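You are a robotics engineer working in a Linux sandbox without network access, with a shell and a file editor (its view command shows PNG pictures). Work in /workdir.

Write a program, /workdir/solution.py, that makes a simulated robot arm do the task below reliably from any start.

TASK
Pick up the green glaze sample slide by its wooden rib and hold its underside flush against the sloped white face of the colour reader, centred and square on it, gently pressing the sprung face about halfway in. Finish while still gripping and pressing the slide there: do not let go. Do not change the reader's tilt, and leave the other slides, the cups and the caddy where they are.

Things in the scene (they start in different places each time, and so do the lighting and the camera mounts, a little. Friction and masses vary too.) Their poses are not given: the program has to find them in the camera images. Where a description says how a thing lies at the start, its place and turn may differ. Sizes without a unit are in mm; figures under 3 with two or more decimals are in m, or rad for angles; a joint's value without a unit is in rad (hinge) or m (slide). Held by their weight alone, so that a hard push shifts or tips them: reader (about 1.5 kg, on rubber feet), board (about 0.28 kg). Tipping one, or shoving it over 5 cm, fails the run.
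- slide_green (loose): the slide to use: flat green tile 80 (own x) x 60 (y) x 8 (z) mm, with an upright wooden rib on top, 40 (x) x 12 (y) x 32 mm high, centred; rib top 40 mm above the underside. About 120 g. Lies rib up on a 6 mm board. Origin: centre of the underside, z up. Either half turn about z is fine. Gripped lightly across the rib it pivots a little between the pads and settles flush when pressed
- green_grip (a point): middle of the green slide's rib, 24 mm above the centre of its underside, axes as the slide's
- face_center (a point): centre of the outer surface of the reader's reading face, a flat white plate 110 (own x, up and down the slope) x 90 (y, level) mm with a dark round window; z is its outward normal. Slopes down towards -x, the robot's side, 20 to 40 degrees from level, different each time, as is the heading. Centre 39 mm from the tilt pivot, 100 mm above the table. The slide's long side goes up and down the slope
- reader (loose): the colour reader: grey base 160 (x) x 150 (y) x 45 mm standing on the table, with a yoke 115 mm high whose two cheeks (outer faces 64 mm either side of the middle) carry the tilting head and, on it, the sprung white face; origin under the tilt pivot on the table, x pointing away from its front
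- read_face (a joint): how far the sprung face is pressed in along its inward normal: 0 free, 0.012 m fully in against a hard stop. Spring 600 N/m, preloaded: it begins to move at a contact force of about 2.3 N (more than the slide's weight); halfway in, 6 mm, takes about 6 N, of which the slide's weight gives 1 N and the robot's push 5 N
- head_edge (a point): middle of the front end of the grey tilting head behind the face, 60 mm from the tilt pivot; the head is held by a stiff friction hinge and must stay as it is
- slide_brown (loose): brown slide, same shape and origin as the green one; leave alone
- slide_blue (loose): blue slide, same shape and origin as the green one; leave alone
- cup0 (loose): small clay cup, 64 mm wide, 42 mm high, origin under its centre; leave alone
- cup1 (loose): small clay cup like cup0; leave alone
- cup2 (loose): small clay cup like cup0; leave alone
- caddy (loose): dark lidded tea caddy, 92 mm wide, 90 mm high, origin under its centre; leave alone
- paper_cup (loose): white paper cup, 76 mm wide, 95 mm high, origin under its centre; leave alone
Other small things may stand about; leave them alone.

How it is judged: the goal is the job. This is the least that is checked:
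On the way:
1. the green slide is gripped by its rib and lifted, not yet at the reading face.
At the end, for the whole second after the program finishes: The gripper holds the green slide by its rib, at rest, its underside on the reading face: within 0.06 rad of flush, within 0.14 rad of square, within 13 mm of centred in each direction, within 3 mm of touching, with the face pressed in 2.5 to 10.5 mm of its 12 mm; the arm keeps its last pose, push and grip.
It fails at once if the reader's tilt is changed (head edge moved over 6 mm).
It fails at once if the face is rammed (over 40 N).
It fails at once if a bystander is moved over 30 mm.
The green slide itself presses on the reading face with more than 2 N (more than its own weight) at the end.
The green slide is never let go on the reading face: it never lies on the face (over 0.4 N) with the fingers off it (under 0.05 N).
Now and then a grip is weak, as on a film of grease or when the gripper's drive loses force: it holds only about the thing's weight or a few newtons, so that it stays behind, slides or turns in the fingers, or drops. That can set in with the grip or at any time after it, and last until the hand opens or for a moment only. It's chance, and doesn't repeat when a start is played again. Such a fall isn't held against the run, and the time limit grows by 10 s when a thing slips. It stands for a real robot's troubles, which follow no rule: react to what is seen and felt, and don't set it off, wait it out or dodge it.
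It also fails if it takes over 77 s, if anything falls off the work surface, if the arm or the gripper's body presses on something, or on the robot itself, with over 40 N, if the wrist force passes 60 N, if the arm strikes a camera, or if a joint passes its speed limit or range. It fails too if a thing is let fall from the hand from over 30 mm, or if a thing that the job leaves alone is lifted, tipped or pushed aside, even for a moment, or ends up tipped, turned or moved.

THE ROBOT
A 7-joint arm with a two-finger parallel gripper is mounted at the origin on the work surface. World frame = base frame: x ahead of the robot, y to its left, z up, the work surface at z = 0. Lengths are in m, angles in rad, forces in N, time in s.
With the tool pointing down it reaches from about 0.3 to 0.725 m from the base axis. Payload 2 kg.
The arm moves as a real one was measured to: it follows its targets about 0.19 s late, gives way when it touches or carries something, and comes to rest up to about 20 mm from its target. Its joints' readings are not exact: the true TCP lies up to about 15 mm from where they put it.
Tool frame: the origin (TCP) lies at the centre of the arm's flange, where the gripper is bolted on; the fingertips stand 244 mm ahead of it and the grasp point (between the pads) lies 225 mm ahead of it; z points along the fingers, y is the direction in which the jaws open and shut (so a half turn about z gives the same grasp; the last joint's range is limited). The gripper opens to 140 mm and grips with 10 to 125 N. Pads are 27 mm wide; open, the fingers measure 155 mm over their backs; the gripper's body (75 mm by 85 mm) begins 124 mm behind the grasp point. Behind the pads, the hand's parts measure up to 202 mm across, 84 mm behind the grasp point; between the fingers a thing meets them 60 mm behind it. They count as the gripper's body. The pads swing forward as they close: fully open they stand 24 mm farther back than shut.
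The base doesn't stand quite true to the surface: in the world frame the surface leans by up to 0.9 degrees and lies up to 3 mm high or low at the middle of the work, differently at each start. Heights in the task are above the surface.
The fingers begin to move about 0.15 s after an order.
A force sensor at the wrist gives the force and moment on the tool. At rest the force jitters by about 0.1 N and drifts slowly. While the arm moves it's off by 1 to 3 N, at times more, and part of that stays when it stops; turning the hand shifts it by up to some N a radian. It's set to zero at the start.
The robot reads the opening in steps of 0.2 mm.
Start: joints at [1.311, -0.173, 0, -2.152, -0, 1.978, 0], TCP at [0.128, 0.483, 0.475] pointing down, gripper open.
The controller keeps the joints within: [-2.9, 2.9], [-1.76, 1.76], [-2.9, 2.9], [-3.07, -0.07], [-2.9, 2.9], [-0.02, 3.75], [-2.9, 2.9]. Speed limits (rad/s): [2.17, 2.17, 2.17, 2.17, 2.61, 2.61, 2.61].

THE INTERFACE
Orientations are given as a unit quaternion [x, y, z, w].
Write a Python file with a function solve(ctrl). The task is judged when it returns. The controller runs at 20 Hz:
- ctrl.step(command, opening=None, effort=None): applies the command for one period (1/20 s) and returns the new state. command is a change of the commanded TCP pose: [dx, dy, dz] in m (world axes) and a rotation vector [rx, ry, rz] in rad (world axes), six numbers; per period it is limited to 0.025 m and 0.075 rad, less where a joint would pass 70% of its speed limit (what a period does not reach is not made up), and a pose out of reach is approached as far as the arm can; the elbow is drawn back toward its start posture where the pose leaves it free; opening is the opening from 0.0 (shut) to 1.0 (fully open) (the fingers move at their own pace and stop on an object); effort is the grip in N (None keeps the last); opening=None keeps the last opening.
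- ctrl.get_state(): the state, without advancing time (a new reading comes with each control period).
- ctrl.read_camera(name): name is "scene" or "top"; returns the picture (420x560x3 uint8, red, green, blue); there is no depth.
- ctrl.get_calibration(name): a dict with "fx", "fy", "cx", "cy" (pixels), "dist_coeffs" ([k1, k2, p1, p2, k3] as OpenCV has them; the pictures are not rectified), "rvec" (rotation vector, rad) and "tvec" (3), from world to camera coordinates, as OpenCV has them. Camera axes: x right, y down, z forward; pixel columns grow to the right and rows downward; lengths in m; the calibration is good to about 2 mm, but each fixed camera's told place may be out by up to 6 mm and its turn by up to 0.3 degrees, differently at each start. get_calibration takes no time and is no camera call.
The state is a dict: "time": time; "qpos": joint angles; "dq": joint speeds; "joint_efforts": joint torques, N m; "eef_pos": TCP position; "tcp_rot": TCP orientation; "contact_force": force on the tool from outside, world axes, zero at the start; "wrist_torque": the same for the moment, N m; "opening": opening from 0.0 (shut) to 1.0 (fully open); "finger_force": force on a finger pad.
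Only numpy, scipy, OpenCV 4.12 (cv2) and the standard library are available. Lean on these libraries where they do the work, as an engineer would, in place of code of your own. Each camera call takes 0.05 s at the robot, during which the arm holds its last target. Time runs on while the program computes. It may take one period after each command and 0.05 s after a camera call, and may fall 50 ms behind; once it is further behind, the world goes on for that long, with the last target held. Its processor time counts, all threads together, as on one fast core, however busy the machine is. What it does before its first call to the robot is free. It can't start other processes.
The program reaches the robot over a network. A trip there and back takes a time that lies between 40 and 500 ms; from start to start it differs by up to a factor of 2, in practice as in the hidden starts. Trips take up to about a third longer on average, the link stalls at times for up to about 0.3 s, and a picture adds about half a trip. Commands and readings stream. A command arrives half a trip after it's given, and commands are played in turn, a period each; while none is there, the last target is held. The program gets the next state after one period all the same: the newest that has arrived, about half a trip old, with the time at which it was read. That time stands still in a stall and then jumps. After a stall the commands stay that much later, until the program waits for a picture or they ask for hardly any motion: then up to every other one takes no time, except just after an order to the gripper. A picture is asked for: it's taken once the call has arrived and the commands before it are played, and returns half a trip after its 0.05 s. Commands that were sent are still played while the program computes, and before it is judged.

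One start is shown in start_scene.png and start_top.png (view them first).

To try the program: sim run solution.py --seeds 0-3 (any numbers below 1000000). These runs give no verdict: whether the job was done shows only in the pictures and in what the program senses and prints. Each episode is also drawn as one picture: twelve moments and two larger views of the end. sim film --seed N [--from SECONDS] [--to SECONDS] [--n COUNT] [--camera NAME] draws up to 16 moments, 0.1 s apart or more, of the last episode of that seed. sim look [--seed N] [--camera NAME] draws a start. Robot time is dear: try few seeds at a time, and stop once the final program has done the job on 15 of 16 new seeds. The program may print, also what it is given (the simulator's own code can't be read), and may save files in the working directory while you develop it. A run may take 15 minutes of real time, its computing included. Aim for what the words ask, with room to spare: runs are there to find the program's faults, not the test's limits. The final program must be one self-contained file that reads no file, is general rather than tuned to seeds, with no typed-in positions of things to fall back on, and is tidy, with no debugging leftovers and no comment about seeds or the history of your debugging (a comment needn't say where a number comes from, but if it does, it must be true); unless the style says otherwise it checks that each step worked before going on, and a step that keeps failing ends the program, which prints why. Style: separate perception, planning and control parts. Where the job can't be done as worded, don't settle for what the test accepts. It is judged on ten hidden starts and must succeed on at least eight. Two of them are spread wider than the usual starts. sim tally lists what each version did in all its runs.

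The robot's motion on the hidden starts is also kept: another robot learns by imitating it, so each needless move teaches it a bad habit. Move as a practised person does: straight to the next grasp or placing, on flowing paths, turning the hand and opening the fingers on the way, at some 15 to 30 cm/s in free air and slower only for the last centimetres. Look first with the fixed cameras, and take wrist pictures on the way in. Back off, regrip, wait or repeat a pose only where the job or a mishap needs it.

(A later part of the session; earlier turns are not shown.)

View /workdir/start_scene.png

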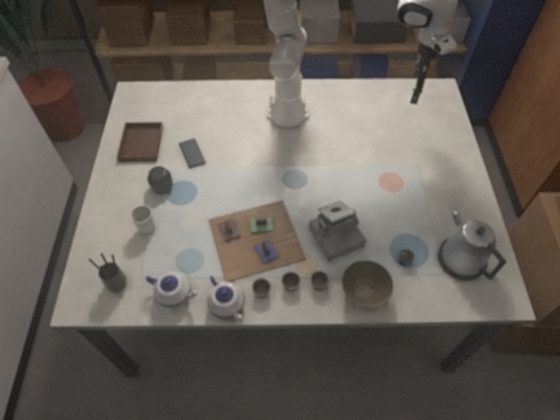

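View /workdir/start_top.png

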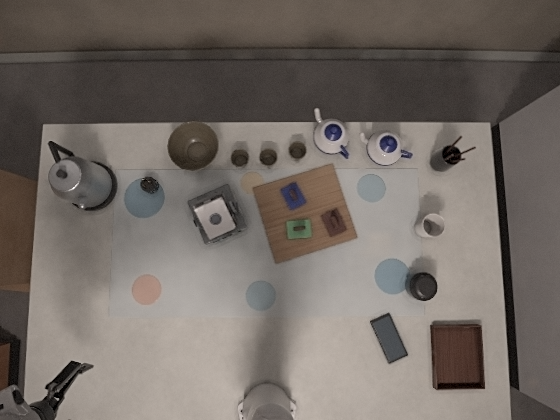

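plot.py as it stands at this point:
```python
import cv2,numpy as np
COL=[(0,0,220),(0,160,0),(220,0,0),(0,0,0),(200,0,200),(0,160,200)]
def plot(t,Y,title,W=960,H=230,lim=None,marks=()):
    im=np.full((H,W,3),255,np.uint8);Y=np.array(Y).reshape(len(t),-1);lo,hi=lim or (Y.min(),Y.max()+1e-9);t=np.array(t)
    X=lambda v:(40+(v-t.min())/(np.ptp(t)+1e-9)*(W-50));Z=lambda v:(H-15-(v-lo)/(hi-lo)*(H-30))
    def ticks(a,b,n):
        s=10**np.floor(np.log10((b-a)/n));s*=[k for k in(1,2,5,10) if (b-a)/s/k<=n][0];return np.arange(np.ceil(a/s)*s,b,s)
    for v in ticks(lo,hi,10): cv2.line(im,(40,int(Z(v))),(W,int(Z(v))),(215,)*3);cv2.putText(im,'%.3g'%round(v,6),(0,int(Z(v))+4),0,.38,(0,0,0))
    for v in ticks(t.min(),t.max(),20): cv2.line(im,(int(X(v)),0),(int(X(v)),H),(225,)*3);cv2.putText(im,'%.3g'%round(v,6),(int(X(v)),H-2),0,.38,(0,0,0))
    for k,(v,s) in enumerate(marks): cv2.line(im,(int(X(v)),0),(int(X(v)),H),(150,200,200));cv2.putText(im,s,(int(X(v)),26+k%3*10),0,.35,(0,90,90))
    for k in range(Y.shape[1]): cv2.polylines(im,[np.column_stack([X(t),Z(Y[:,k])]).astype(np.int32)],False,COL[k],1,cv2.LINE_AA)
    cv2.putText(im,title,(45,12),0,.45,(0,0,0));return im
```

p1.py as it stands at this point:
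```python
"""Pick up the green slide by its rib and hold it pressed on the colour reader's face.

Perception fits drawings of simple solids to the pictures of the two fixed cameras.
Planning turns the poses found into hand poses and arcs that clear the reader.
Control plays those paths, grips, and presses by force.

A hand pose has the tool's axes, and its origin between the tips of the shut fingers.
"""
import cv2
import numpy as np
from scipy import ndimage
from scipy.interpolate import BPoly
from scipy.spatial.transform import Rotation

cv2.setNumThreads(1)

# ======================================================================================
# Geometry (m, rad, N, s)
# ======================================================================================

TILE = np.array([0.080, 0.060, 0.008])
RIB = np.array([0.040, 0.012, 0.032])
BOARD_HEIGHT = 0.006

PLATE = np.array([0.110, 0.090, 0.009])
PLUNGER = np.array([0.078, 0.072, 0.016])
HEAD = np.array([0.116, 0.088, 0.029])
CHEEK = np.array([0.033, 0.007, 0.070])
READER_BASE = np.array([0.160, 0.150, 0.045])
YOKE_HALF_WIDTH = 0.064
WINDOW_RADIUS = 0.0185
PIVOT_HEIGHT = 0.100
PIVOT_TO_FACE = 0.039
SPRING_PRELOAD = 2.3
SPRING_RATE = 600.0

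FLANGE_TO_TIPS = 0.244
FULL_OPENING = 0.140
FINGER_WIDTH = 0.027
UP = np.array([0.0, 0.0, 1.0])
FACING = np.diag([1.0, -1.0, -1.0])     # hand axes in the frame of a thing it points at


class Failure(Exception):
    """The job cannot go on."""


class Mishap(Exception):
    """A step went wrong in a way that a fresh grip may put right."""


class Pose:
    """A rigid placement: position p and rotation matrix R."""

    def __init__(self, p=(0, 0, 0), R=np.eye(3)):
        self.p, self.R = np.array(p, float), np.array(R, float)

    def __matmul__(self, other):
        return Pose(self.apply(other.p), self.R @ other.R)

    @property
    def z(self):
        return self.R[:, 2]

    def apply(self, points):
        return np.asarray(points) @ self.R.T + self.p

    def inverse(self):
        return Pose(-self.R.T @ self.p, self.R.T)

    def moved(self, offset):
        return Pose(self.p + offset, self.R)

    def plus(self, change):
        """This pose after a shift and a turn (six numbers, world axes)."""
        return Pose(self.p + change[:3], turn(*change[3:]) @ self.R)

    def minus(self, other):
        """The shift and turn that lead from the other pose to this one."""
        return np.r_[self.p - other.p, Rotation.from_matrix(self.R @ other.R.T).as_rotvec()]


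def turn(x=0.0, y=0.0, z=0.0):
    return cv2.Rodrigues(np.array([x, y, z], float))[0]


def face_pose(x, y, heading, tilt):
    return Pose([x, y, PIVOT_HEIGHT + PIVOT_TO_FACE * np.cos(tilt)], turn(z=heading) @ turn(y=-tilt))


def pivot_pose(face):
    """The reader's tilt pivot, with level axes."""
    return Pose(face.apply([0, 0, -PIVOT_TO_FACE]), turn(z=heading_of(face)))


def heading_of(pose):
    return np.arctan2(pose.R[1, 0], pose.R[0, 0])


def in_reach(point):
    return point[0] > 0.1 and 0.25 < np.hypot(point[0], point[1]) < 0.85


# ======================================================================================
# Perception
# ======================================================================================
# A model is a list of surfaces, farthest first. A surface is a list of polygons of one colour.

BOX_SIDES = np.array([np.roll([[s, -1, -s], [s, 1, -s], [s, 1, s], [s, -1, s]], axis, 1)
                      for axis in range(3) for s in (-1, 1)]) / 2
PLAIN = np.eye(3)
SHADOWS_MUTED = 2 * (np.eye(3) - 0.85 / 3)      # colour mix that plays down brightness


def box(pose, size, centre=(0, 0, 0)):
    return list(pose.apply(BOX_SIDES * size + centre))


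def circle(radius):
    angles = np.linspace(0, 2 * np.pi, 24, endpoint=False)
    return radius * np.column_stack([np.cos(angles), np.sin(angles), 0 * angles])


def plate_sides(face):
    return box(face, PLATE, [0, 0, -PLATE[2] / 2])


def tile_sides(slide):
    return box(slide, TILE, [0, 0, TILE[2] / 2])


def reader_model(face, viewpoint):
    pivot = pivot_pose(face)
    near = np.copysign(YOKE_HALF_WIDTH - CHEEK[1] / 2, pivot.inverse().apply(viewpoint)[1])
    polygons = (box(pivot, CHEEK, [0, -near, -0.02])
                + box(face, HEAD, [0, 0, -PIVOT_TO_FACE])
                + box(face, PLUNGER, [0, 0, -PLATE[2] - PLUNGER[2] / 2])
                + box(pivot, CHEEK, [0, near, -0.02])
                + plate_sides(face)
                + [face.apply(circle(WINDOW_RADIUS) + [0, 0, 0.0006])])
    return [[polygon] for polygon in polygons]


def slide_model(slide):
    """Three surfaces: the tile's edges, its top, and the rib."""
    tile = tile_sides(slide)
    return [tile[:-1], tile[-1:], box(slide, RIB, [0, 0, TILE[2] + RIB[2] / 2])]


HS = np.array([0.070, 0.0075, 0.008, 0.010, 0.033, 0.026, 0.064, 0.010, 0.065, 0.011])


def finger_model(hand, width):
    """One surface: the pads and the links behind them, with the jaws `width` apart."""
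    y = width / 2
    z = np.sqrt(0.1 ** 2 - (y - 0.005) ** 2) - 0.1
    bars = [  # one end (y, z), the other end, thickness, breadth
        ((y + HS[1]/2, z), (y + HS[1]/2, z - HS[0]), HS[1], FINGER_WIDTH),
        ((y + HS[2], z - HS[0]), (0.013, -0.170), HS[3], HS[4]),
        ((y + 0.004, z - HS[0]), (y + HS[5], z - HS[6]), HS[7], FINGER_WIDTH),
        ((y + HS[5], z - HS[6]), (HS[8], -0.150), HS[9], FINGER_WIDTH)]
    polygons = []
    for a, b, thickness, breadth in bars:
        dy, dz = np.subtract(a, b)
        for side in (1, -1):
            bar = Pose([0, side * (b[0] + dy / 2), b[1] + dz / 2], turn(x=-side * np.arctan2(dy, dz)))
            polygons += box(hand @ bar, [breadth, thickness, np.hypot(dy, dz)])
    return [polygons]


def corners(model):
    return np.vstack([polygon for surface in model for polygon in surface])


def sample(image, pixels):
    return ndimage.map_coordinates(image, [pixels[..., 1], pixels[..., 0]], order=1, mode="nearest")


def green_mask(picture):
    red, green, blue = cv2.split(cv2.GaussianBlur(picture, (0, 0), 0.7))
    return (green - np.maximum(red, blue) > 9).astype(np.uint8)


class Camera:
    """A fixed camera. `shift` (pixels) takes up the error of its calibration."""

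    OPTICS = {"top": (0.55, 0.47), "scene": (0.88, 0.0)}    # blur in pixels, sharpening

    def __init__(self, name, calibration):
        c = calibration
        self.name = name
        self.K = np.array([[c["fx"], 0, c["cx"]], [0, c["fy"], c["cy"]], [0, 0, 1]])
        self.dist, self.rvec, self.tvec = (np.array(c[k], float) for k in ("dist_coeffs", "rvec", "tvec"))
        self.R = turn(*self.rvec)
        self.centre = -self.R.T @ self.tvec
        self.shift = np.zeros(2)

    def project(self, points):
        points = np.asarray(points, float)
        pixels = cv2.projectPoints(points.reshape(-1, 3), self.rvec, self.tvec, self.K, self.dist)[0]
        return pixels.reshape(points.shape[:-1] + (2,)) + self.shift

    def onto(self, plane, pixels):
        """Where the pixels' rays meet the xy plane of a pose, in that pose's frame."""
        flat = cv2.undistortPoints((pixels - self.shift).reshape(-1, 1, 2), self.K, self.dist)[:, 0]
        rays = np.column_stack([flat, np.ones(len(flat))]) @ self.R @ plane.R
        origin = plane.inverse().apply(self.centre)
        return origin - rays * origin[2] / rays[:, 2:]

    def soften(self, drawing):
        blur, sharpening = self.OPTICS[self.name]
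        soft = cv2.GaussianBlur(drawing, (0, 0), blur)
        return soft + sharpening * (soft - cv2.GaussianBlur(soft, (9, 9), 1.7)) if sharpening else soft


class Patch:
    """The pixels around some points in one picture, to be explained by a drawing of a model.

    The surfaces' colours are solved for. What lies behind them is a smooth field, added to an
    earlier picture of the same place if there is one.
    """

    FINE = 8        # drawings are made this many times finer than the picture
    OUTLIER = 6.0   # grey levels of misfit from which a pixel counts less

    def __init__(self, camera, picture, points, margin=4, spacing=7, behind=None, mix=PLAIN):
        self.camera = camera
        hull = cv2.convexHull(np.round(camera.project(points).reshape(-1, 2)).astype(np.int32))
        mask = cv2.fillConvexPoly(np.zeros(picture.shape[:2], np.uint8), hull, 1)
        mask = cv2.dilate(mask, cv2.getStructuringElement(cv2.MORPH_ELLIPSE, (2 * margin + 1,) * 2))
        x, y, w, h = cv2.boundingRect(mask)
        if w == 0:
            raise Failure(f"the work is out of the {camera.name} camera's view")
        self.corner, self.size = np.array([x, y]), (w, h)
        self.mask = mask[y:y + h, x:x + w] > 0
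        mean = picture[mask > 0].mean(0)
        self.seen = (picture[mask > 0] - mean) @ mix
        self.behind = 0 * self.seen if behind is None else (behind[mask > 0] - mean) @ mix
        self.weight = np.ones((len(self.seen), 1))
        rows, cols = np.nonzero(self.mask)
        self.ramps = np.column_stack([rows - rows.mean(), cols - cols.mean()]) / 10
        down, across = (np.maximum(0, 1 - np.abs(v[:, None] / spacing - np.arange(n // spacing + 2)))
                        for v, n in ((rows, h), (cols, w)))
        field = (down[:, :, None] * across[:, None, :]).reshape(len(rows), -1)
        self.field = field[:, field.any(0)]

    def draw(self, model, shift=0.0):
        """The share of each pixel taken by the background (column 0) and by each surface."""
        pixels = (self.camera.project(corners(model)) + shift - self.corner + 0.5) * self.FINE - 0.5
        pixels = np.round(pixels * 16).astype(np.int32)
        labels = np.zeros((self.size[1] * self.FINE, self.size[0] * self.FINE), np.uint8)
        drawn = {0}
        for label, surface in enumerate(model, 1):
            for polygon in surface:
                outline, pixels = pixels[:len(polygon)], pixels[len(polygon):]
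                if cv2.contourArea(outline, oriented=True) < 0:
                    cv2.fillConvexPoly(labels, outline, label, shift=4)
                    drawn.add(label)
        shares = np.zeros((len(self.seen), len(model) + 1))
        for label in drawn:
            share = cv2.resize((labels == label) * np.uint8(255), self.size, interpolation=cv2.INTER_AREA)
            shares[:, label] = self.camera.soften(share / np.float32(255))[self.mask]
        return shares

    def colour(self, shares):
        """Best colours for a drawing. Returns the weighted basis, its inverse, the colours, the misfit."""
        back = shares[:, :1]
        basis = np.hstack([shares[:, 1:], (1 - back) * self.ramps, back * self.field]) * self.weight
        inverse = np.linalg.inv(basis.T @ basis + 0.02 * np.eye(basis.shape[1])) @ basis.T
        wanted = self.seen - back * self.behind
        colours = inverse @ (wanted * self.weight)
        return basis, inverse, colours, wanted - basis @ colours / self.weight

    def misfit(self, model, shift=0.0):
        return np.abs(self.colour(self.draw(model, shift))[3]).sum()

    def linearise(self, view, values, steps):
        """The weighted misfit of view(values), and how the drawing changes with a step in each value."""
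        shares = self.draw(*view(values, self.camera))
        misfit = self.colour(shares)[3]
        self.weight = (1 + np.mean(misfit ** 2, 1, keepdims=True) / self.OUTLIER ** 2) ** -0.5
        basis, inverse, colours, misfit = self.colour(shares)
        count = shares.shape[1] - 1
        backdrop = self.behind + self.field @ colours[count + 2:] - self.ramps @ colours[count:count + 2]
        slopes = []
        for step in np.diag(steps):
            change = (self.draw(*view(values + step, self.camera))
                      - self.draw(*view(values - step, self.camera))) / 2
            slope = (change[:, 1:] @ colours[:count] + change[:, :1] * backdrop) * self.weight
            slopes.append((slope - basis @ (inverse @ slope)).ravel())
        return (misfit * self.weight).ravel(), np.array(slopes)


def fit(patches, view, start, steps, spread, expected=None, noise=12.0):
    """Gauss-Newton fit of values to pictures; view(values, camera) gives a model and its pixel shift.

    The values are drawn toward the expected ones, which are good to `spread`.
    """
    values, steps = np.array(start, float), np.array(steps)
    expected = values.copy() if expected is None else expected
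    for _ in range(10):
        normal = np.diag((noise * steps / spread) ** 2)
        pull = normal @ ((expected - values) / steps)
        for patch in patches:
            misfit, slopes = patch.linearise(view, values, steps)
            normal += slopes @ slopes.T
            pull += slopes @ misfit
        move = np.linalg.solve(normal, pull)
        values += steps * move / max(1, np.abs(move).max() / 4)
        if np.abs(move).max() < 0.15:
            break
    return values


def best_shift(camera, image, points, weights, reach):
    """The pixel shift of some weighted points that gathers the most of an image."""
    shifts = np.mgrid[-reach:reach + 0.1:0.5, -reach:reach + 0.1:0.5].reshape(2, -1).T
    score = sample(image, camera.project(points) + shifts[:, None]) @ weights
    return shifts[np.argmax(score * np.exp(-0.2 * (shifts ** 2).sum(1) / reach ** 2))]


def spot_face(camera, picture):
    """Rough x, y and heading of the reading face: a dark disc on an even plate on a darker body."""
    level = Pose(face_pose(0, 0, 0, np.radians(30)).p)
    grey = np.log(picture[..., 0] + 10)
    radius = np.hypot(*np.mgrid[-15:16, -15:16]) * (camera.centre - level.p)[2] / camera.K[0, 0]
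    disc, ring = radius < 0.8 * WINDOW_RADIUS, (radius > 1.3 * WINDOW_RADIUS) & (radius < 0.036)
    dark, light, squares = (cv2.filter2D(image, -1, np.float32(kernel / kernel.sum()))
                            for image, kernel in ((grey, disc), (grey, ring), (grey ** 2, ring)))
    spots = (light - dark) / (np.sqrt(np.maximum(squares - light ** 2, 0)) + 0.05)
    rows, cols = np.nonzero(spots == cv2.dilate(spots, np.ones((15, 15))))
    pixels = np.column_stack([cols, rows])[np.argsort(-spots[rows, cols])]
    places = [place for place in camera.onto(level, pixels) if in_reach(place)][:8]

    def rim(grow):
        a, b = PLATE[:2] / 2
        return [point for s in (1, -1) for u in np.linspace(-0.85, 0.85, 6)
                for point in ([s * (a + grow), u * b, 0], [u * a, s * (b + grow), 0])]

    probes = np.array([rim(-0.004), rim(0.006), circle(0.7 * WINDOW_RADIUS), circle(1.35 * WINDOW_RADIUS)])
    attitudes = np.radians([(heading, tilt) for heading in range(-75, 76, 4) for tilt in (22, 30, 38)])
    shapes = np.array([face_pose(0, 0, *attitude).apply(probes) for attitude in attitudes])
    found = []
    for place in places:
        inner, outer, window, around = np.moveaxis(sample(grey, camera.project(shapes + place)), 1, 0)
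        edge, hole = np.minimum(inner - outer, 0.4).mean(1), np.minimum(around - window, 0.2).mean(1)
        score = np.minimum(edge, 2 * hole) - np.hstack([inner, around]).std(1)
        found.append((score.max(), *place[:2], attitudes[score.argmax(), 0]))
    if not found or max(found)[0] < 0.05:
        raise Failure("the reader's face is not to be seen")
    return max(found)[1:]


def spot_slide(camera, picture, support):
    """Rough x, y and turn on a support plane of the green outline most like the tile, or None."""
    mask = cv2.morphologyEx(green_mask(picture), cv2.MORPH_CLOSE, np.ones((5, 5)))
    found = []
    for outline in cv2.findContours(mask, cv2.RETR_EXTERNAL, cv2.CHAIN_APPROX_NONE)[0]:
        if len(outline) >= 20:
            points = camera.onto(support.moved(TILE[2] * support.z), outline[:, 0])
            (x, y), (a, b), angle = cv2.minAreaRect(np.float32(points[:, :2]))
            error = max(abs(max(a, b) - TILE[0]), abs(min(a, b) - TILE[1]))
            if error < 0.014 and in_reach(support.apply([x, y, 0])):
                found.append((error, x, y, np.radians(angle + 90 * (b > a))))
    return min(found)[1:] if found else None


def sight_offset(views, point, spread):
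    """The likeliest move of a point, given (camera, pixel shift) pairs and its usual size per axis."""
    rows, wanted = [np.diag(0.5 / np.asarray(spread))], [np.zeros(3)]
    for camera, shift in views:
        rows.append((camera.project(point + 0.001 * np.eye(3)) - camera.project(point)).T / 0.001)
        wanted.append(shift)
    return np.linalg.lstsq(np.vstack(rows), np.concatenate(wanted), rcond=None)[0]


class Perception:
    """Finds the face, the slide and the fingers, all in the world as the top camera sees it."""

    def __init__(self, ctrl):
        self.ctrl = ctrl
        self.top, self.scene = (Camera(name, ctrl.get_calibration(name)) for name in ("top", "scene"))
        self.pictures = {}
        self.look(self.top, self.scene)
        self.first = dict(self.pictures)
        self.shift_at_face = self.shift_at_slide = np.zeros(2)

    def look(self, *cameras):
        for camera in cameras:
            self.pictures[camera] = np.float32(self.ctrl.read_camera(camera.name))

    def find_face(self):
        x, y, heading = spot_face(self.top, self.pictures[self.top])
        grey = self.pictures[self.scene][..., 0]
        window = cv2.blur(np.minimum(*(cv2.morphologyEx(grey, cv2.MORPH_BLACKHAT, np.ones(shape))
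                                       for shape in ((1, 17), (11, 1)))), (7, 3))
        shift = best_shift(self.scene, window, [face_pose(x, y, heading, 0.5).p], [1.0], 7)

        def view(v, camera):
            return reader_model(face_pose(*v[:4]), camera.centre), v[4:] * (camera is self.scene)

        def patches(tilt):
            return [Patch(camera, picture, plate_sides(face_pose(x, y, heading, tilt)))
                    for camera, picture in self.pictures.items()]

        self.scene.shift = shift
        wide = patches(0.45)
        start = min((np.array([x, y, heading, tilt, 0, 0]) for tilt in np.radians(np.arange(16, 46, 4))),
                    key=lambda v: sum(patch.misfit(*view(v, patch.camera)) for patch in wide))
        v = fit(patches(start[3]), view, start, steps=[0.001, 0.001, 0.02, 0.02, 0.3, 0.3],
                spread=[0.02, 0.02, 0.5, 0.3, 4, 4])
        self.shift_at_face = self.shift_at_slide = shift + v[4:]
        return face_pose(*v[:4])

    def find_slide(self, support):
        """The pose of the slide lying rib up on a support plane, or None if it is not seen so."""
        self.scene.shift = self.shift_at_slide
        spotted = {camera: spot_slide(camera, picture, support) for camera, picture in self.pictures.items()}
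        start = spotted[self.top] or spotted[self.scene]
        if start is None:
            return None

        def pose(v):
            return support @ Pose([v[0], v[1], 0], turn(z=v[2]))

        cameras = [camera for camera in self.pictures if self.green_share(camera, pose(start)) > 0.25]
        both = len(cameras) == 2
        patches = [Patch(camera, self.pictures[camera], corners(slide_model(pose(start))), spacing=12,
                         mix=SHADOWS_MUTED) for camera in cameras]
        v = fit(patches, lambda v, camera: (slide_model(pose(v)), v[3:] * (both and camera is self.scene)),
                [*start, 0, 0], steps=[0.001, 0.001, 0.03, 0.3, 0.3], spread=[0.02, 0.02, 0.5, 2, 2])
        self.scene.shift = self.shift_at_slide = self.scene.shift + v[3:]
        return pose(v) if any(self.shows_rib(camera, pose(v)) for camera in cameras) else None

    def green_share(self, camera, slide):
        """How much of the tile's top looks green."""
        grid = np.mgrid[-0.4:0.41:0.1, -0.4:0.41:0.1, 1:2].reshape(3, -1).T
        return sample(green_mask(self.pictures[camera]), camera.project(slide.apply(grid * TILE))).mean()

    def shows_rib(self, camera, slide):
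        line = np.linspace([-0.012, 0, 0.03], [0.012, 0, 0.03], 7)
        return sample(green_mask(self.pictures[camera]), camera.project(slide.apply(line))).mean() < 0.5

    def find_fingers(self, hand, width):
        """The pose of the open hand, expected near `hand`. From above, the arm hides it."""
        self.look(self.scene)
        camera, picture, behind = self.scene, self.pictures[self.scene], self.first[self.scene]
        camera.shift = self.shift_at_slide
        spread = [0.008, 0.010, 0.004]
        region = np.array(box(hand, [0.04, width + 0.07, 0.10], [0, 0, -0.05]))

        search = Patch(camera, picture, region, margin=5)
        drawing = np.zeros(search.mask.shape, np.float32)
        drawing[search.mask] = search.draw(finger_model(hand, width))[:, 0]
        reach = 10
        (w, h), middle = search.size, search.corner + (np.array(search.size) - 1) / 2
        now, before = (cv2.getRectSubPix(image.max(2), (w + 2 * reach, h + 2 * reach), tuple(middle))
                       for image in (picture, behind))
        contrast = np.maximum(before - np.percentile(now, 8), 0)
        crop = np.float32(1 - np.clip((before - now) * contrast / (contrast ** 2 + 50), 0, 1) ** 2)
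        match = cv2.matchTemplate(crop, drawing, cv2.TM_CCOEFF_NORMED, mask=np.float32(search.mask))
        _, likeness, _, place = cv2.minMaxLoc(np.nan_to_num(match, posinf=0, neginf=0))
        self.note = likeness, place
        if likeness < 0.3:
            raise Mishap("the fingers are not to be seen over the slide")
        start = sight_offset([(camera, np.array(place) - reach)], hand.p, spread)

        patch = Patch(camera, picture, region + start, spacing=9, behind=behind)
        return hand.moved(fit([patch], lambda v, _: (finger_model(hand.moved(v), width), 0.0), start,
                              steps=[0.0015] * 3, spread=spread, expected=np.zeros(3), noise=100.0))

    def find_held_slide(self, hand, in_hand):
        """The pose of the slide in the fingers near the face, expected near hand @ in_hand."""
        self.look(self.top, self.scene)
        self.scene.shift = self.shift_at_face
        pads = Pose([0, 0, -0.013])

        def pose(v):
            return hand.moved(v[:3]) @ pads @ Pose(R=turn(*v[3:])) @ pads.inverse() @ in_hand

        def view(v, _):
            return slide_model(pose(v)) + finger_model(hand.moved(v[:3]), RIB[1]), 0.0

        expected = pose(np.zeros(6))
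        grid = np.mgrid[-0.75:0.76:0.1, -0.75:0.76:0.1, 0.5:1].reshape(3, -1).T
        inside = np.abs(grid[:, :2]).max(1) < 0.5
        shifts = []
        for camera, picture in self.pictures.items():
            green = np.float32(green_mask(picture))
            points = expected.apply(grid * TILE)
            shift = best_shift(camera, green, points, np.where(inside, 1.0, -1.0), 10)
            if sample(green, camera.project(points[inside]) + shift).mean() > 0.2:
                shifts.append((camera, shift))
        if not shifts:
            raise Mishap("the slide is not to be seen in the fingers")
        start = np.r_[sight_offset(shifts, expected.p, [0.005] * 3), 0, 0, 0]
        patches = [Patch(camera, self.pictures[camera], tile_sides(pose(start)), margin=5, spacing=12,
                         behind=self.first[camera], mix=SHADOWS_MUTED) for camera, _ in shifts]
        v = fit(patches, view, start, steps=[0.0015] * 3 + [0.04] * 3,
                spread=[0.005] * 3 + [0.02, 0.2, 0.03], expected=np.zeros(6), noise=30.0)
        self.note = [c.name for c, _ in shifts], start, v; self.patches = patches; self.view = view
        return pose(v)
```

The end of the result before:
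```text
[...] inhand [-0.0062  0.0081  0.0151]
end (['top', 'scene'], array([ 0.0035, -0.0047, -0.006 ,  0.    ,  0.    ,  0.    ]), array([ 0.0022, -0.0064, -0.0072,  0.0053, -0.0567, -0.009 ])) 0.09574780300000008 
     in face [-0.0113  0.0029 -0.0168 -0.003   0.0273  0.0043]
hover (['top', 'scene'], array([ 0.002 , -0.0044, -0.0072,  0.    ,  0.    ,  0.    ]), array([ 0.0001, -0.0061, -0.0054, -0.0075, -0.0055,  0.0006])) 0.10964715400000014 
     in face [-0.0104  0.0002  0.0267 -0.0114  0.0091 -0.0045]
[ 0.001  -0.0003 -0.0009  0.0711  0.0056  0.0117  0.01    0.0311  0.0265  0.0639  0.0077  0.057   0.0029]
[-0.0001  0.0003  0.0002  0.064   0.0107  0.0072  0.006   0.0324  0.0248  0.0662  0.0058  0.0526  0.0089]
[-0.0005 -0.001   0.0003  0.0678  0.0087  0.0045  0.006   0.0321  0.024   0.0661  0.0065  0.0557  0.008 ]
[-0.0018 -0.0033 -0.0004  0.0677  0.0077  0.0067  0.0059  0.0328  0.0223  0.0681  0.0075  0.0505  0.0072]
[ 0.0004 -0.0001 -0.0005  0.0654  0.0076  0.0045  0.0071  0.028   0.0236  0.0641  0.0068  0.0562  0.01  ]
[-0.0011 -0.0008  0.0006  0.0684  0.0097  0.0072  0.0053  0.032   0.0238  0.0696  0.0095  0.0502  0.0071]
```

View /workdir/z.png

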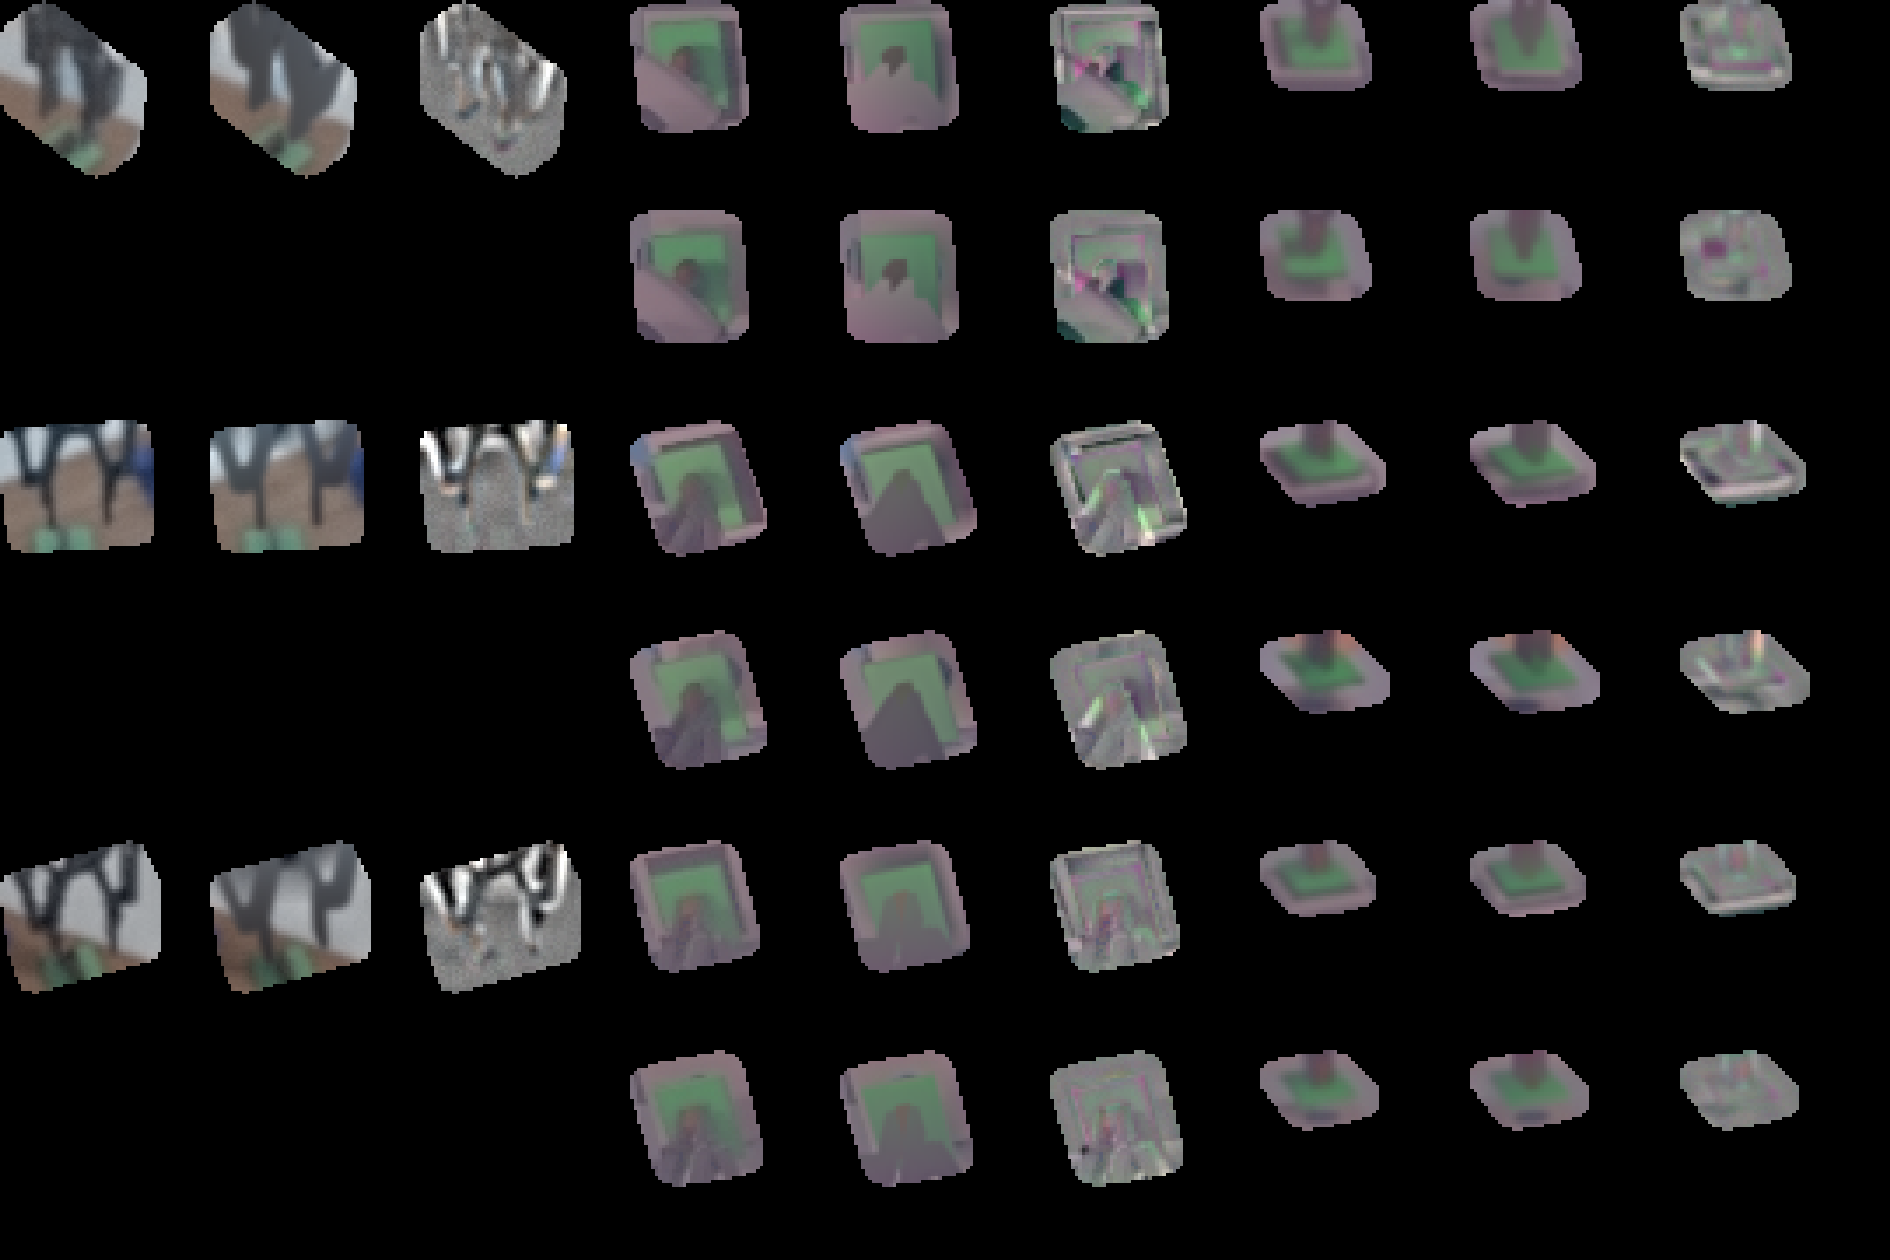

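```bash
cd /workdir; python3 - <<'E'
s=open('p1.py').read()
a=s.index("HS = np");b=s.index("def finger_model");s=s[:a]+s[b:]
a=s.index("        ((y + HS[1]/2");b=s.index("    polygons = []\n    for a, b")
s=s[:a]+'''        ((y + 0.004, z), (y + 0.004, z - 0.067), 0.0075, FINGER_WIDTH),
        ((y + 0.006, z - 0.067), (0.013, -0.170), 0.006, 0.032),
        ((y + 0.004, z - 0.067), (y + 0.024, z - 0.066), 0.007, FINGER_WIDTH),
        ((y + 0.024, z - 0.066), (0.054, -0.150), 0.008, FINGER_WIDTH)]
'''+s[b:]
s=s.replace("        self.look(self.scene)\n","")
s=s.replace("        self.look(self.top, self.scene)\n        self.scene.shift = self.shift_at_face","        self.scene.shift = self.shift_at_face")
s=s.replace("        self.look(self.top, self.scene)\n","        self.look()\n")
s=s.replace('''    def look(self, *cameras):
        for camera in cameras:
            self.pictures[camera] = np.float32(self.ctrl.read_camera(camera.name))
''','''    def look(self, from_above=True):
        """Take the pictures that the find methods work on."""
        cameras = (self.top, self.scene) if from_above else (self.scene,)
        self.pictures = {camera: np.float32(self.ctrl.read_camera(camera.name)) for camera in cameras}
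''')
s=s.replace("        self.note = likeness, place\n","")
s=s.replace("        self.note = [c.name for c, _ in shifts], start, v; self.patches = patches; self.view = view\n","        v[4] *= v[4] ** 2 / (v[4] ** 2 + 0.07 ** 2)     # a slight pivot is more likely noise than slip\n")
s+='''

# ======================================================================================
# Planning
# ======================================================================================

PERIOD = 0.05
TRAVEL_SPEED = 0.28
TURN_SPEED = 1.1
RAMP_TIME = 0.6
JAW_GAP = 0.052             # between the pads on the way to the rib
TIPS_OVER_TILE = 0.006      # at the grasp
GRASP_STANDOFF = 0.050      # where the fingers are sighted before the grasp
FACE_STANDOFF = 0.035       # where the held slide is sighted before the press
READER_CLEARANCE = 0.045


def ease(u):
    u = np.clip(u, 0, 1)
    return u * u * (3 - 2 * u)


def reader_distance(face, points):
    """How far points are from the boxes that hold the reader's head, yoke and base."""
    pivot = pivot_pose(face)
    boxes = [(face, [0, 0, -0.03], [0.060, 0.050, 0.030]),
             (pivot, [0, 0, -0.02], [0.020, YOKE_HALF_WIDTH + 0.012, 0.035]),
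             (pivot, [0, 0, READER_BASE[2] / 2 - PIVOT_HEIGHT], READER_BASE / 2)]
    return np.min([np.linalg.norm(np.maximum(np.abs(frame.inverse().apply(points) - centre) - half, 0), axis=-1)
                   for frame, centre, half in boxes], axis=0)


def plan_grasp(slide, face):
    """The hand pose on the rib: of the two, the one that leaves the least turn to the face."""
    grasps = [slide @ Pose([0, 0, TILE[2] + TIPS_OVER_TILE], turn(z=angle) @ FACING) for angle in (0, np.pi)]
    bearing = np.arctan2(slide.p[1], slide.p[0])
    within_wrist_range = [g for g in grasps if np.cos(heading_of(g) - bearing) > np.cos(2.5)]
    grasp = max(within_wrist_range, key=lambda g: np.cos(heading_of(g) - heading_of(face)))
    if reader_distance(face, corners(finger_model(grasp, JAW_GAP))).min() < 0.01:
        raise Failure("the slide lies too close to the reader to be gripped")
    return grasp


def plan_arc(start, goal, face):
    """Hand poses, one a period, that leave and arrive along the fingers and pass clear of the reader."""
    rotation = goal.minus(start)[3:]
    load = np.mgrid[-0.5:0.6:0.5, -0.5:0.6:0.5, 2:3].reshape(3, -1).T * TILE
    span = np.linalg.norm((goal.p - start.p)[:2])
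    lead = min(0.06, span / 2)

    def attitude(share):
        return turn(*rotation * ease(share)) @ start.R

    for lift in np.arange(0, 0.25, 0.02):
        height = max(start.p[2], goal.p[2]) + lift
        out, back = (end.p - end.z * min(lead, height + 0.02 - end.p[2]) for end in (start, goal))
        knots = [start.p, out, [*out[:2], max(height, out[2])], [*back[:2], max(height, back[2])], back, goal.p]
        points = BPoly(np.array(knots)[:, None], [0, 1])(np.linspace(0, 1, 101))
        length = np.r_[0, np.cumsum(np.linalg.norm(np.diff(points, axis=0), axis=1) + 1e-9)]
        along = length[::4]
        gaps = reader_distance(face, [Pose(p, attitude(s / length[-1])).apply(load)
                                      for p, s in zip(points[::4], along)]).min(1)
        needed = np.minimum(0.9 * gaps[0] + 0.2 * along, 0.9 * gaps[-1] + 0.2 * (length[-1] - along))
        if np.all(gaps >= np.minimum(needed, READER_CLEARANCE)):
            break
    else:
        raise Failure("there is no clear way past the reader")

    duration = RAMP_TIME + max(length[-1] / TRAVEL_SPEED, 1.5 * np.linalg.norm(rotation) / TURN_SPEED)
    times = np.arange(PERIOD / 2, duration, PERIOD)
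    shares = np.cumsum(ease(times / RAMP_TIME) * ease((duration - times) / RAMP_TIME))
    return [Pose([np.interp(share * length[-1], length, axis) for axis in points.T], attitude(share))
            for share in shares / shares[-1]]


# ======================================================================================
# Control
# ======================================================================================

ARM_LAG = 0.24              # following delay plus one period
ARM_SAG = 0.006             # the fingertips usually stand this much lower than the joints say
CARRY_GRIP = 30.0
PRESS_GRIP = 12.0           # light, so that the slide can pivot and settle flush
PRESS_DEPTH = 0.006
PRESS_FORCE = SPRING_PRELOAD + SPRING_RATE * PRESS_DEPTH
PRESS_STIFFNESS = 320.0     # the face's spring and the arm in series, N/m
PRESS_GAIN = 0.006          # m/s per N
NEAR_SPEED = 0.05
TOUCH_SPEED = 0.014
BUMP_FORCE = 3.5
ATTEMPTS = 4


class Arm:
    """Streams hand poses to the robot and reads it back."""

    def __init__(self, ctrl):
        self.ctrl = ctrl
        self.state = ctrl.get_state()
        self.command = self.reading()
        self.offset = -ARM_SAG * UP     # from where the joints put the hand to where it is seen
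        self.delay = 12                 # periods from a command to the reading of its effect
        self.effort = CARRY_GRIP

    def reading(self):
        R = Rotation.from_quat(self.state["tcp_rot"]).as_matrix()
        return Pose(self.state["eef_pos"] + FLANGE_TO_TIPS * R[:, 2], R)

    @property
    def hand(self):
        return self.reading().moved(self.offset)

    @property
    def target(self):
        return self.command.moved(self.offset)

    @property
    def force(self):
        return np.array(self.state["contact_force"])

    @property
    def width(self):
        return self.state["opening"] * FULL_OPENING

    @property
    def on_rib(self):
        return abs(self.width - RIB[1]) < 0.004

    @property
    def grip_is_firm(self):
        return self.state["finger_force"] > 0.4 * self.effort

    def refresh(self):
        self.state = self.ctrl.get_state()

    def step(self, target, gap=None, effort=None):
        command = target.moved(-self.offset)
        flange = Pose([0, 0, -FLANGE_TO_TIPS])
        change = (command @ flange).minus(self.command @ flange)
        self.state = self.ctrl.step(change, None if gap is None else gap / FULL_OPENING, effort)
        self.command, self.effort = command, effort or self.effort

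    def hold(self, seconds, gap=None, effort=None, until=lambda: False):
        for _ in range(round(seconds / PERIOD)):
            self.step(self.target, gap, effort)
            if until():
                return True
        return False


class Approach:
    """Leads the resting hand in along a goal's axis, steering out the arm's sticking and sag."""

    LINE_UP_TIME = 0.6
    STEERING = 0.9      # 1/s

    def __init__(self, arm, goal, outward):
        self.arm, self.goal, self.outward = arm, goal, outward
        self.aside = self.across(arm.hand.minus(goal))
        self.trim = arm.target.minus(arm.hand)
        self.sent = [arm.hand] * arm.delay

    def across(self, change):
        return change - np.r_[self.outward * (change[:3] @ self.outward), 0, 0, 0]

    @property
    def height(self):
        return (self.arm.hand.p - self.goal.p) @ self.outward

    @property
    def pending(self):
        """How far the hand has been sent in beyond what the readings can show yet."""
        return (self.sent[-self.arm.delay].p - self.sent[-1].p) @ self.outward

    def step(self, height, steer=True, effort=None):
        if steer:
            self.trim += self.STEERING * PERIOD * self.across(self.sent[-self.arm.delay].minus(self.arm.hand))
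        elapsed = (len(self.sent) - self.arm.delay + 1) * PERIOD
        wanted = self.goal.plus(self.aside * ease(1 - elapsed / self.LINE_UP_TIME)).moved(height * self.outward)
        self.sent.append(wanted)
        self.arm.step(wanted.plus(self.trim), effort=effort)


class Job:
    """The steps of the task, each checked, and what is done when one goes wrong."""

    def __init__(self, ctrl):
        self.arm = Arm(ctrl)
        self.home = self.arm.target
        self.eyes = Perception(ctrl)
        self.arm.delay = round((ARM_LAG + self.eyes.round_trip) / PERIOD)
        self.face = self.eyes.find_face()
        self.rest = None        # a place off the reader where the slide has lain
        self.in_hand = None     # the held slide's pose in the hand frame
        self.weak_for = 0.0

    def run(self):
        slide = self.eyes.find_slide(Pose(BOARD_HEIGHT * UP))
        if slide is None:
            raise Failure("the green slide is not to be seen")
        self.rest = slide
        for attempts_left in reversed(range(ATTEMPTS)):
            try:
                self.pick_up(slide)
                self.present()
                return
            except Mishap as mishap:
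                if not attempts_left:
                    raise Failure(f"{mishap}, at the last of {ATTEMPTS} attempts") from mishap
                print(f"Gripping afresh: {mishap}.")
                self.let_go()
                slide = self.find_slide_again()

    def look(self, from_above=True):
        self.arm.hold(ARM_LAG)
        self.eyes.look(from_above)
        self.arm.refresh()

    def travel(self, goal, gap=None, watch=lambda: None):
        for pose in plan_arc(self.arm.target, goal, self.face):
            self.arm.step(pose, gap)
            watch()

    def lower(self, goal, relief):
        """Bring the hand down to a goal. If it meets something first, stop `relief` above that."""
        approach = Approach(self.arm, goal, -goal.z)
        start, tare = approach.height, self.arm.force
        duration = 0.7 + 10 * abs(start)
        for time in np.arange(PERIOD, duration + 0.5 * self.arm.delay * PERIOD, PERIOD):
            height = start * ease(1 - time / duration) ** 1.5
            approach.step(height)
            if (tare - self.arm.force) @ goal.z > BUMP_FORCE:
                clear = approach.height + relief
                for u in np.linspace(0.2, 2, 10):
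                    approach.step(height + (clear - height) * ease(u), steer=False)
                return clear
        return 0.0

    def pick_up(self, slide):
        arm = self.arm
        grasp = plan_grasp(slide, self.face)
        self.travel(grasp.moved(GRASP_STANDOFF * slide.z), JAW_GAP)
        self.look(from_above=False)
        arm.offset = self.eyes.find_fingers(arm.hand, arm.width).p - arm.reading().p
        if self.lower(grasp, relief=TIPS_OVER_TILE) > 0.022:
            raise Mishap("the fingers came down on top of something")
        gripped = arm.hold(1.8, 0.0, CARRY_GRIP, until=lambda: arm.on_rib and arm.grip_is_firm)
        if not gripped:
            raise Mishap("the fingers have no firm hold of the rib")
        along, _, depth = arm.hand.inverse().apply(slide.p)
        self.in_hand = Pose([along, 0, depth], FACING)      # the jaws centre and square the rib
        self.weak_for = 0.0

    def watch_grip(self):
        self.weak_for = 0.0 if self.arm.grip_is_firm else self.weak_for + PERIOD
        if not self.arm.on_rib:
            raise Mishap("the slide slipped out of the fingers")
        if self.weak_for > 0.4:
            raise Mishap("the grip has gone weak")

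    def present(self):
        """Carry the slide to the face and press it there; seat it anew if it is seen off centre."""
        arm, face = self.arm, self.face
        for _ in range(ATTEMPTS):
            self.travel(face.moved(FACE_STANDOFF * face.z) @ self.in_hand.inverse(), watch=self.watch_grip)
            self.look()
            self.watch_grip()
            self.in_hand = arm.hand.inverse() @ self.eyes.find_held_slide(arm.hand, self.in_hand)
            if -self.in_hand.z[2] < np.cos(0.35):
                raise Mishap("the slide has turned in the fingers")
            tare = arm.force
            self.press(face @ self.in_hand.inverse(), tare)
            self.look()
            seat = (face.inverse() @ self.eyes.find_held_slide(arm.hand, self.in_hand)).minus(Pose())
            if np.abs(seat[:2]).max() < 0.009 and abs(seat[5]) < 0.1:
                if not arm.on_rib or abs((arm.force - tare) @ face.z - PRESS_FORCE) > 0.9:
                    self.press(arm.hand, tare)
                print(f"Holding the slide on the face with {(arm.force - tare) @ face.z:.1f} N, "
                      f"{1000 * np.hypot(*seat[:2]):.0f} mm from its centre.")
                return
            print("The slide sits off centre; seating it anew.")
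        raise Failure("the slide does not stay centred on the face")

    def press(self, touch, tare):
        """Move in past the hand pose `touch` until the face pushes back with the wanted force."""
        arm, normal = self.arm, self.face.z
        approach = Approach(arm, touch, normal)
        height, pushes = approach.height, []
        for time in np.arange(PERIOD, 10, PERIOD):
            pushes.append((arm.force - tare) @ normal)
            push = np.mean(pushes[-3:])
            if not arm.on_rib:
                raise Mishap("the slide slipped out of the fingers")
            if approach.height < -0.04:
                raise Mishap("the face is not felt where it was seen")
            if time > 0.5 and abs(np.mean(pushes[-6:]) - PRESS_FORCE) < 0.4 and abs(approach.pending) < 0.0012:
                return
            touching = push > 0.7 * SPRING_PRELOAD
            lacking = PRESS_FORCE - push - PRESS_STIFFNESS * approach.pending
            speed = np.clip(PRESS_GAIN * lacking, -TOUCH_SPEED, TOUCH_SPEED)
            if not touching and height > 0:
                speed = min(NEAR_SPEED, TOUCH_SPEED + 2 * height)
            height -= speed * ease(time / 0.4) * PERIOD
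            approach.step(height, steer=not touching, effort=PRESS_GRIP)
        raise Mishap("the push on the face does not settle")

    def let_go(self):
        """Open the fingers, first putting the slide back where it lay if they still carry it."""
        arm = self.arm
        if self.in_hand is not None and arm.on_rib:
            place = plan_grasp(self.rest, self.face)
            self.travel(place.moved(0.035 * UP))
            arm.hold(arm.delay * PERIOD)
            if arm.on_rib:
                self.lower(place, relief=0.0)
        self.in_hand = None
        arm.hold(1.5, JAW_GAP, until=lambda: arm.width > 0.9 * JAW_GAP)

    def find_slide_again(self):
        """Look from just above, and failing that with the arm out of the cameras' way."""
        here = self.arm.target
        for lookout in (here.moved(-here.z * max(0.03, 0.13 - here.p[2])), self.home):
            self.travel(lookout)
            self.look()
            slide = self.eyes.find_slide(self.face)
            if slide is not None and np.linalg.norm(slide.p - self.face.p) < PLATE[0] / 2:
                return slide
            slide = self.eyes.find_slide(Pose(BOARD_HEIGHT * UP))
            if slide is not None:
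                self.rest = slide
                return slide
        raise Failure("the green slide is not to be seen lying rib up")


def solve(ctrl):
    try:
        Job(ctrl).run()
    except Failure as failure:
        print(f"Stopped: {failure}.")
'''
s=s.replace('''        self.pictures = {}
        self.look()
''','''        self.pictures = {}
        before = ctrl.get_state()["time"]
        self.look()
        # Two pictures take three trips over the network, and the state is half a trip old.
        self.round_trip = np.clip((ctrl.get_state()["time"] - before - 0.1) / 2.5, 0.04, 0.6)
''')
open('solution.py','w').write(s)
E
cat > wrap_tail.py <<'E'

import pickle as _pk
_solve=solve
class _Rec:
    def __init__(s,c): s.c=c;s.log=[];s.shots=[];s.ev=[];s.job=None
    def get_state(s): return s.c.get_state()
    def get_calibration(s,n): return s.c.get_calibration(n)
    def read_camera(s,n):
        p=s.c.read_camera(n);s.shots.append((n,p,s.c.get_state()));return p
    def step(s,c,o=None,e=None):
        o,e=_inject(s,o,e)
        st=s.c.step(c,o,e);s.log.append((np.array(c),o,e,st));return st
def _inject(s,o,e): return o,e
def solve(ctrl):
    r=_Rec(ctrl);saved=[]
    pl=lambda v:(v.p,v.R) if isinstance(v,Pose) else (None if callable(v) else v)
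    def hook(cls,n):
        f=getattr(cls,n);saved.append((cls,n,f))
        def g(self,*a,**k):
            if cls is Job:r.job=self
            e=dict(n=n,i=len(r.log),shot=len(r.shots),s=ctrl.get_state(),a=[pl(v) for v in a],off=None if r.job is None else r.job.arm.offset.copy());r.ev.append(e)
            out=f(self,*a,**k);e['out']=pl(out);e['j']=len(r.log);return out
        setattr(cls,n,g)
    for n in('travel','lower','press','pick_up','present','let_go'):hook(Job,n)
    for n in('find_face','find_slide','find_fingers','find_held_slide'):hook(Perception,n)
    try:_solve(r)
    finally:
        for c,n,f in saved:setattr(c,n,f)
        cal={n:ctrl.get_calibration(n) for n in('top','scene')};k=int(abs(cal['top']['tvec'][0])*1e8);print('KEY',k)
        _pk.dump(dict(cal=cal,log=r.log,shots=r.shots,ev=r.ev,last=ctrl.get_state()),open('data/k%d.pkl'%k,'wb'))
E
cat > go.sh <<'E'
cat solution.py wrap_tail.py $2 > dev.py; sim run dev.py --seeds $1 > out.txt; grep -v -e KEY -e printed: -e drawn out.txt | sed 's/peaks (.*):/  /'; grep drawn out.txt | head -1
awk '/^seed [0-9]+:/{s=$2;sub(":","",s)} /KEY/{system("mv data/k"$2".pkl data/r"s".pkl")}' out.txt
E
cat > an.py <<'E'
from solution import *
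from plot import plot
import pickle,sys
np.set_printoptions(precision=1,suppress=True,linewidth=200,sign=' ')
def rd(s):
    R=Rotation.from_quat(s['tcp_rot']).as_matrix();return Pose(s['eef_pos']+.244*R[:,2],R)
class C:
    def __init__(s,d):s.d=d;s.k=0
    def get_calibration(s,n):return s.d['cal'][n]
    def get_state(s):return {'time':0}
    def read_camera(s,n):s.k+=1;assert s.d['shots'][s.k-1][0]==n;return s.d['shots'][s.k-1][1]
if __name__=='__main__':
  rows=[];pl=[]
  for i in sys.argv[1:]:
    d=pickle.load(open(f'data/r{i}.pkl','rb'));E=lambda n:[e for e in d['ev'] if e['n']==n and e.get('out',0) is not 0];L=d['log']
    g=lambda k:np.array([l[3][k] for l in L]);t=g('time');tip=np.array([rd(l[3]).p for l in L]);mk=[(e['s']['time'],e['n']) for e in d['ev'] if e['n'] in('travel','lower','press','let_go')]
    pl.append(np.hstack([plot(t,tip,f'{i} tip',W=640,marks=mk),plot(t,g('contact_force'),'force',W=640),plot(t,np.c_[g('opening')*140,g('finger_force')],'open ff',W=640,lim=(0,60))]))
    try:
        c=C(d);P=Perception(c);F=P.find_face();ff=E('find_fingers')[-1];off=ff['out'][0]-rd(ff['s']).p
        S=Pose(*E('pick_up')[-1]['a'][0]);gp=rd(L[E('pick_up')[-1]['j']-1][3]).moved(off);ih=gp.inverse().apply(S.p)
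        hv,en=E('find_held_slide')[-2:];rel=lambda e:(F.inverse()@Pose(*e['out'])).minus(Pose())*1e3
        pr=[e for e in E('press') if e['shot']==hv['shot']][0];tare=pr['a'][1];f=(g('contact_force')[pr['i']:]-tare)@F.z;z=tip[pr['i']:]@F.z;k=np.argmax(f>1.8)
        fe=(d['last']['contact_force']-tare)@F.R;tq=(d['last']['wrist_torque']-pr['s']['wrist_torque'])@F.R-np.cross(F.R.T@rd(d['last']).R@[ih[0],0,.244+ih[2]],fe)
        kin=F.inverse()@(rd(d['last'])@rd(hv['s']).inverse()@Pose(*hv['out']))
        # tips over tile, from the linkage in the scene picture
        P.scene.shift=P.shift_at_face;sl=Pose(*hv['out']);H=Pose(sl.p,rd(hv['s']).R)@Pose([-ih[0],0,-.014])
        p=Patch(P.scene,np.float32(d['shots'][hv['shot']-1][1]),np.array(box(H,[.04,.1,.06],[0,0,-.075])),spacing=9,behind=P.first[P.scene])
        v=fit([p],lambda v,_:(finger_model(H@Pose([0,*v]),.0115),0.),[0,0],[.0015]*2,[.01]*2)
        print(f"{i}: T={d['last']['time']:.1f} face",F.p[:2]*1e3,'tilt %.1f hd %.0f'%(np.degrees(np.arccos(F.z[2])),np.degrees(heading_of(F))),'off',off*1e3,'inhand',ih*1e3,'bump %.1f tipsover %.1f'%(E('lower')[-1]['out']*1e3,6-v[1]*1e3))
        print('     hover',rel(hv),'end',rel(en),'kin',kin.minus(Pose())*1e3,'F',fe,'travel %.1f'%((z[k]-rd(d['last']).p@F.z)*1e3),'cop',np.array([-tq[1],tq[0]])/fe[2]*1e3)
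        row=[]
        for k in (ff['shot']-1,hv['shot']-2,hv['shot']-1,-2,-1):
            n,im,s=d['shots'][k];cam=P.top if n=='top' else P.scene;u,v=cam.project(rd(s).p).astype(int)
            row.append(cv2.convertScaleAbs(cv2.resize(im[v-25:v+25,u-25:u+25,::-1],None,fx=4,fy=4,interpolation=cv2.INTER_CUBIC),alpha=1.2))
        cv2.putText(row[0],i,(4,16),0,.6,(0,0,255),2);rows.append(np.hstack(row))
    except Exception as e: print(i,'incomplete',repr(e))
  if rows:
    if len(rows)%2:rows.append(0*rows[0])
    cv2.imwrite('z.png',np.hstack([np.vstack(rows[::2]),np.vstack(rows[1::2])]))
  cv2.imwrite('y.png',np.vstack(pl))
E
sed -i "s/e.get('out',0) is not 0/'out' in e/" an.py
export OPENBLAS_NUM_THREADS=1; bash go.sh 0-3; python3 an.py 0 1 2 3
```

```text
seed 0: ran (16.41 s, 0.61 s of it while the program computed)
     {'wrist_N': 5.3, 'joint_speed': 0.24}
    Holding the slide on the face with 5.8 N, 4 mm from its centre.
seed 1: ran (19.46 s, 0.59 s of it while the program computed)
     {'wrist_N': 5.11, 'joint_speed': 0.38}
    Holding the slide on the face with 6.1 N, 1 mm from its centre.
seed 2: ran (16.39 s, 0.72 s of it while the program computed)
     {'wrist_N': 5.22, 'joint_speed': 0.43}
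    Holding the slide on the face with 6.0 N, 2 mm from its centre.
seed 3: ran (18.33 s, 0.75 s of it while the program computed)
     {'wrist_N': 6.83, 'joint_speed': 0.69}
    Holding the slide on the face with 5.9 N, 3 mm from its centre.
4 run
seed 0 drawn, picture: /workdir/pics/film_15_0.png
0: T=15.0 face [ 606.9  186.7] tilt 22.0 hd 1 off [-5.3  5.7 -5.1] inhand [-0.1  0.  17.3] bump 0.0 tipsover 16.4
     hover [-14.7   0.2  23.2  -1.1  -9.2 -23.9] end [  4.1   0.3  -6.2  -7.4 -38.8 -10. ] kin [ 1.7 -0.1 -5.  -0.1 -4.6 -2.4] F [-1.5 -0.5  5.9] travel 6.1 cop [ 16.    0.3]
1: T=18.0 face [ 575.6  341.8] tilt 28.5 hd 10 off [-6.5 14.6 -4.5] inhand [-1.5  0.4 17.5] bump 0.0 tipsover 21.3
     hover [-17.3  -8.4  32.5  -6.5  23.8  11.6] end [ -0.9  -0.1  -7.2   4.4 -24.  -12.1] kin [  4.9   0.9 -13.1  -1.  -10.4   1.8] F [-1.1 -0.1  6.2] travel 11.3 cop [  5.9 -22.3]
2: T=14.9 face [ 466.4  179.2] tilt 30.9 hd 12 off [-1.9  7.9 -5.7] inhand [-0.9  1.9 16.3] bump 0.0 tipsover 18.1
     hover [-14.1  -7.1  29.6  -9.7  21.8  24.7] end [-2.1  0.4 -8.2  1.  -6.5 -4.8] kin [ 1.5  1.8 -6.2  0.5 -5.1 -8.3] F [-0.7 -0.2  5.9] travel 5.8 cop [-58.1 -16.2]
3: T=16.8 face [ 576.7  236. ] tilt 40.7 hd 0 off [-4.3  3.1 -5.4] inhand [-0.8  0.  16. ] bump 0.0 tipsover 19.9
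     hover [-16.3 -22.8  33.2 -14.4  30.   35.5] end [ 3.2 -0.9 -9.   4.3 -0.8 13.3] kin [  4.6   2.6  -6.7   0.3 -12.5  -0.1] F [-1.7 -0.9  5.9] travel 6.4 cop [ 6.9 -5. ]
```

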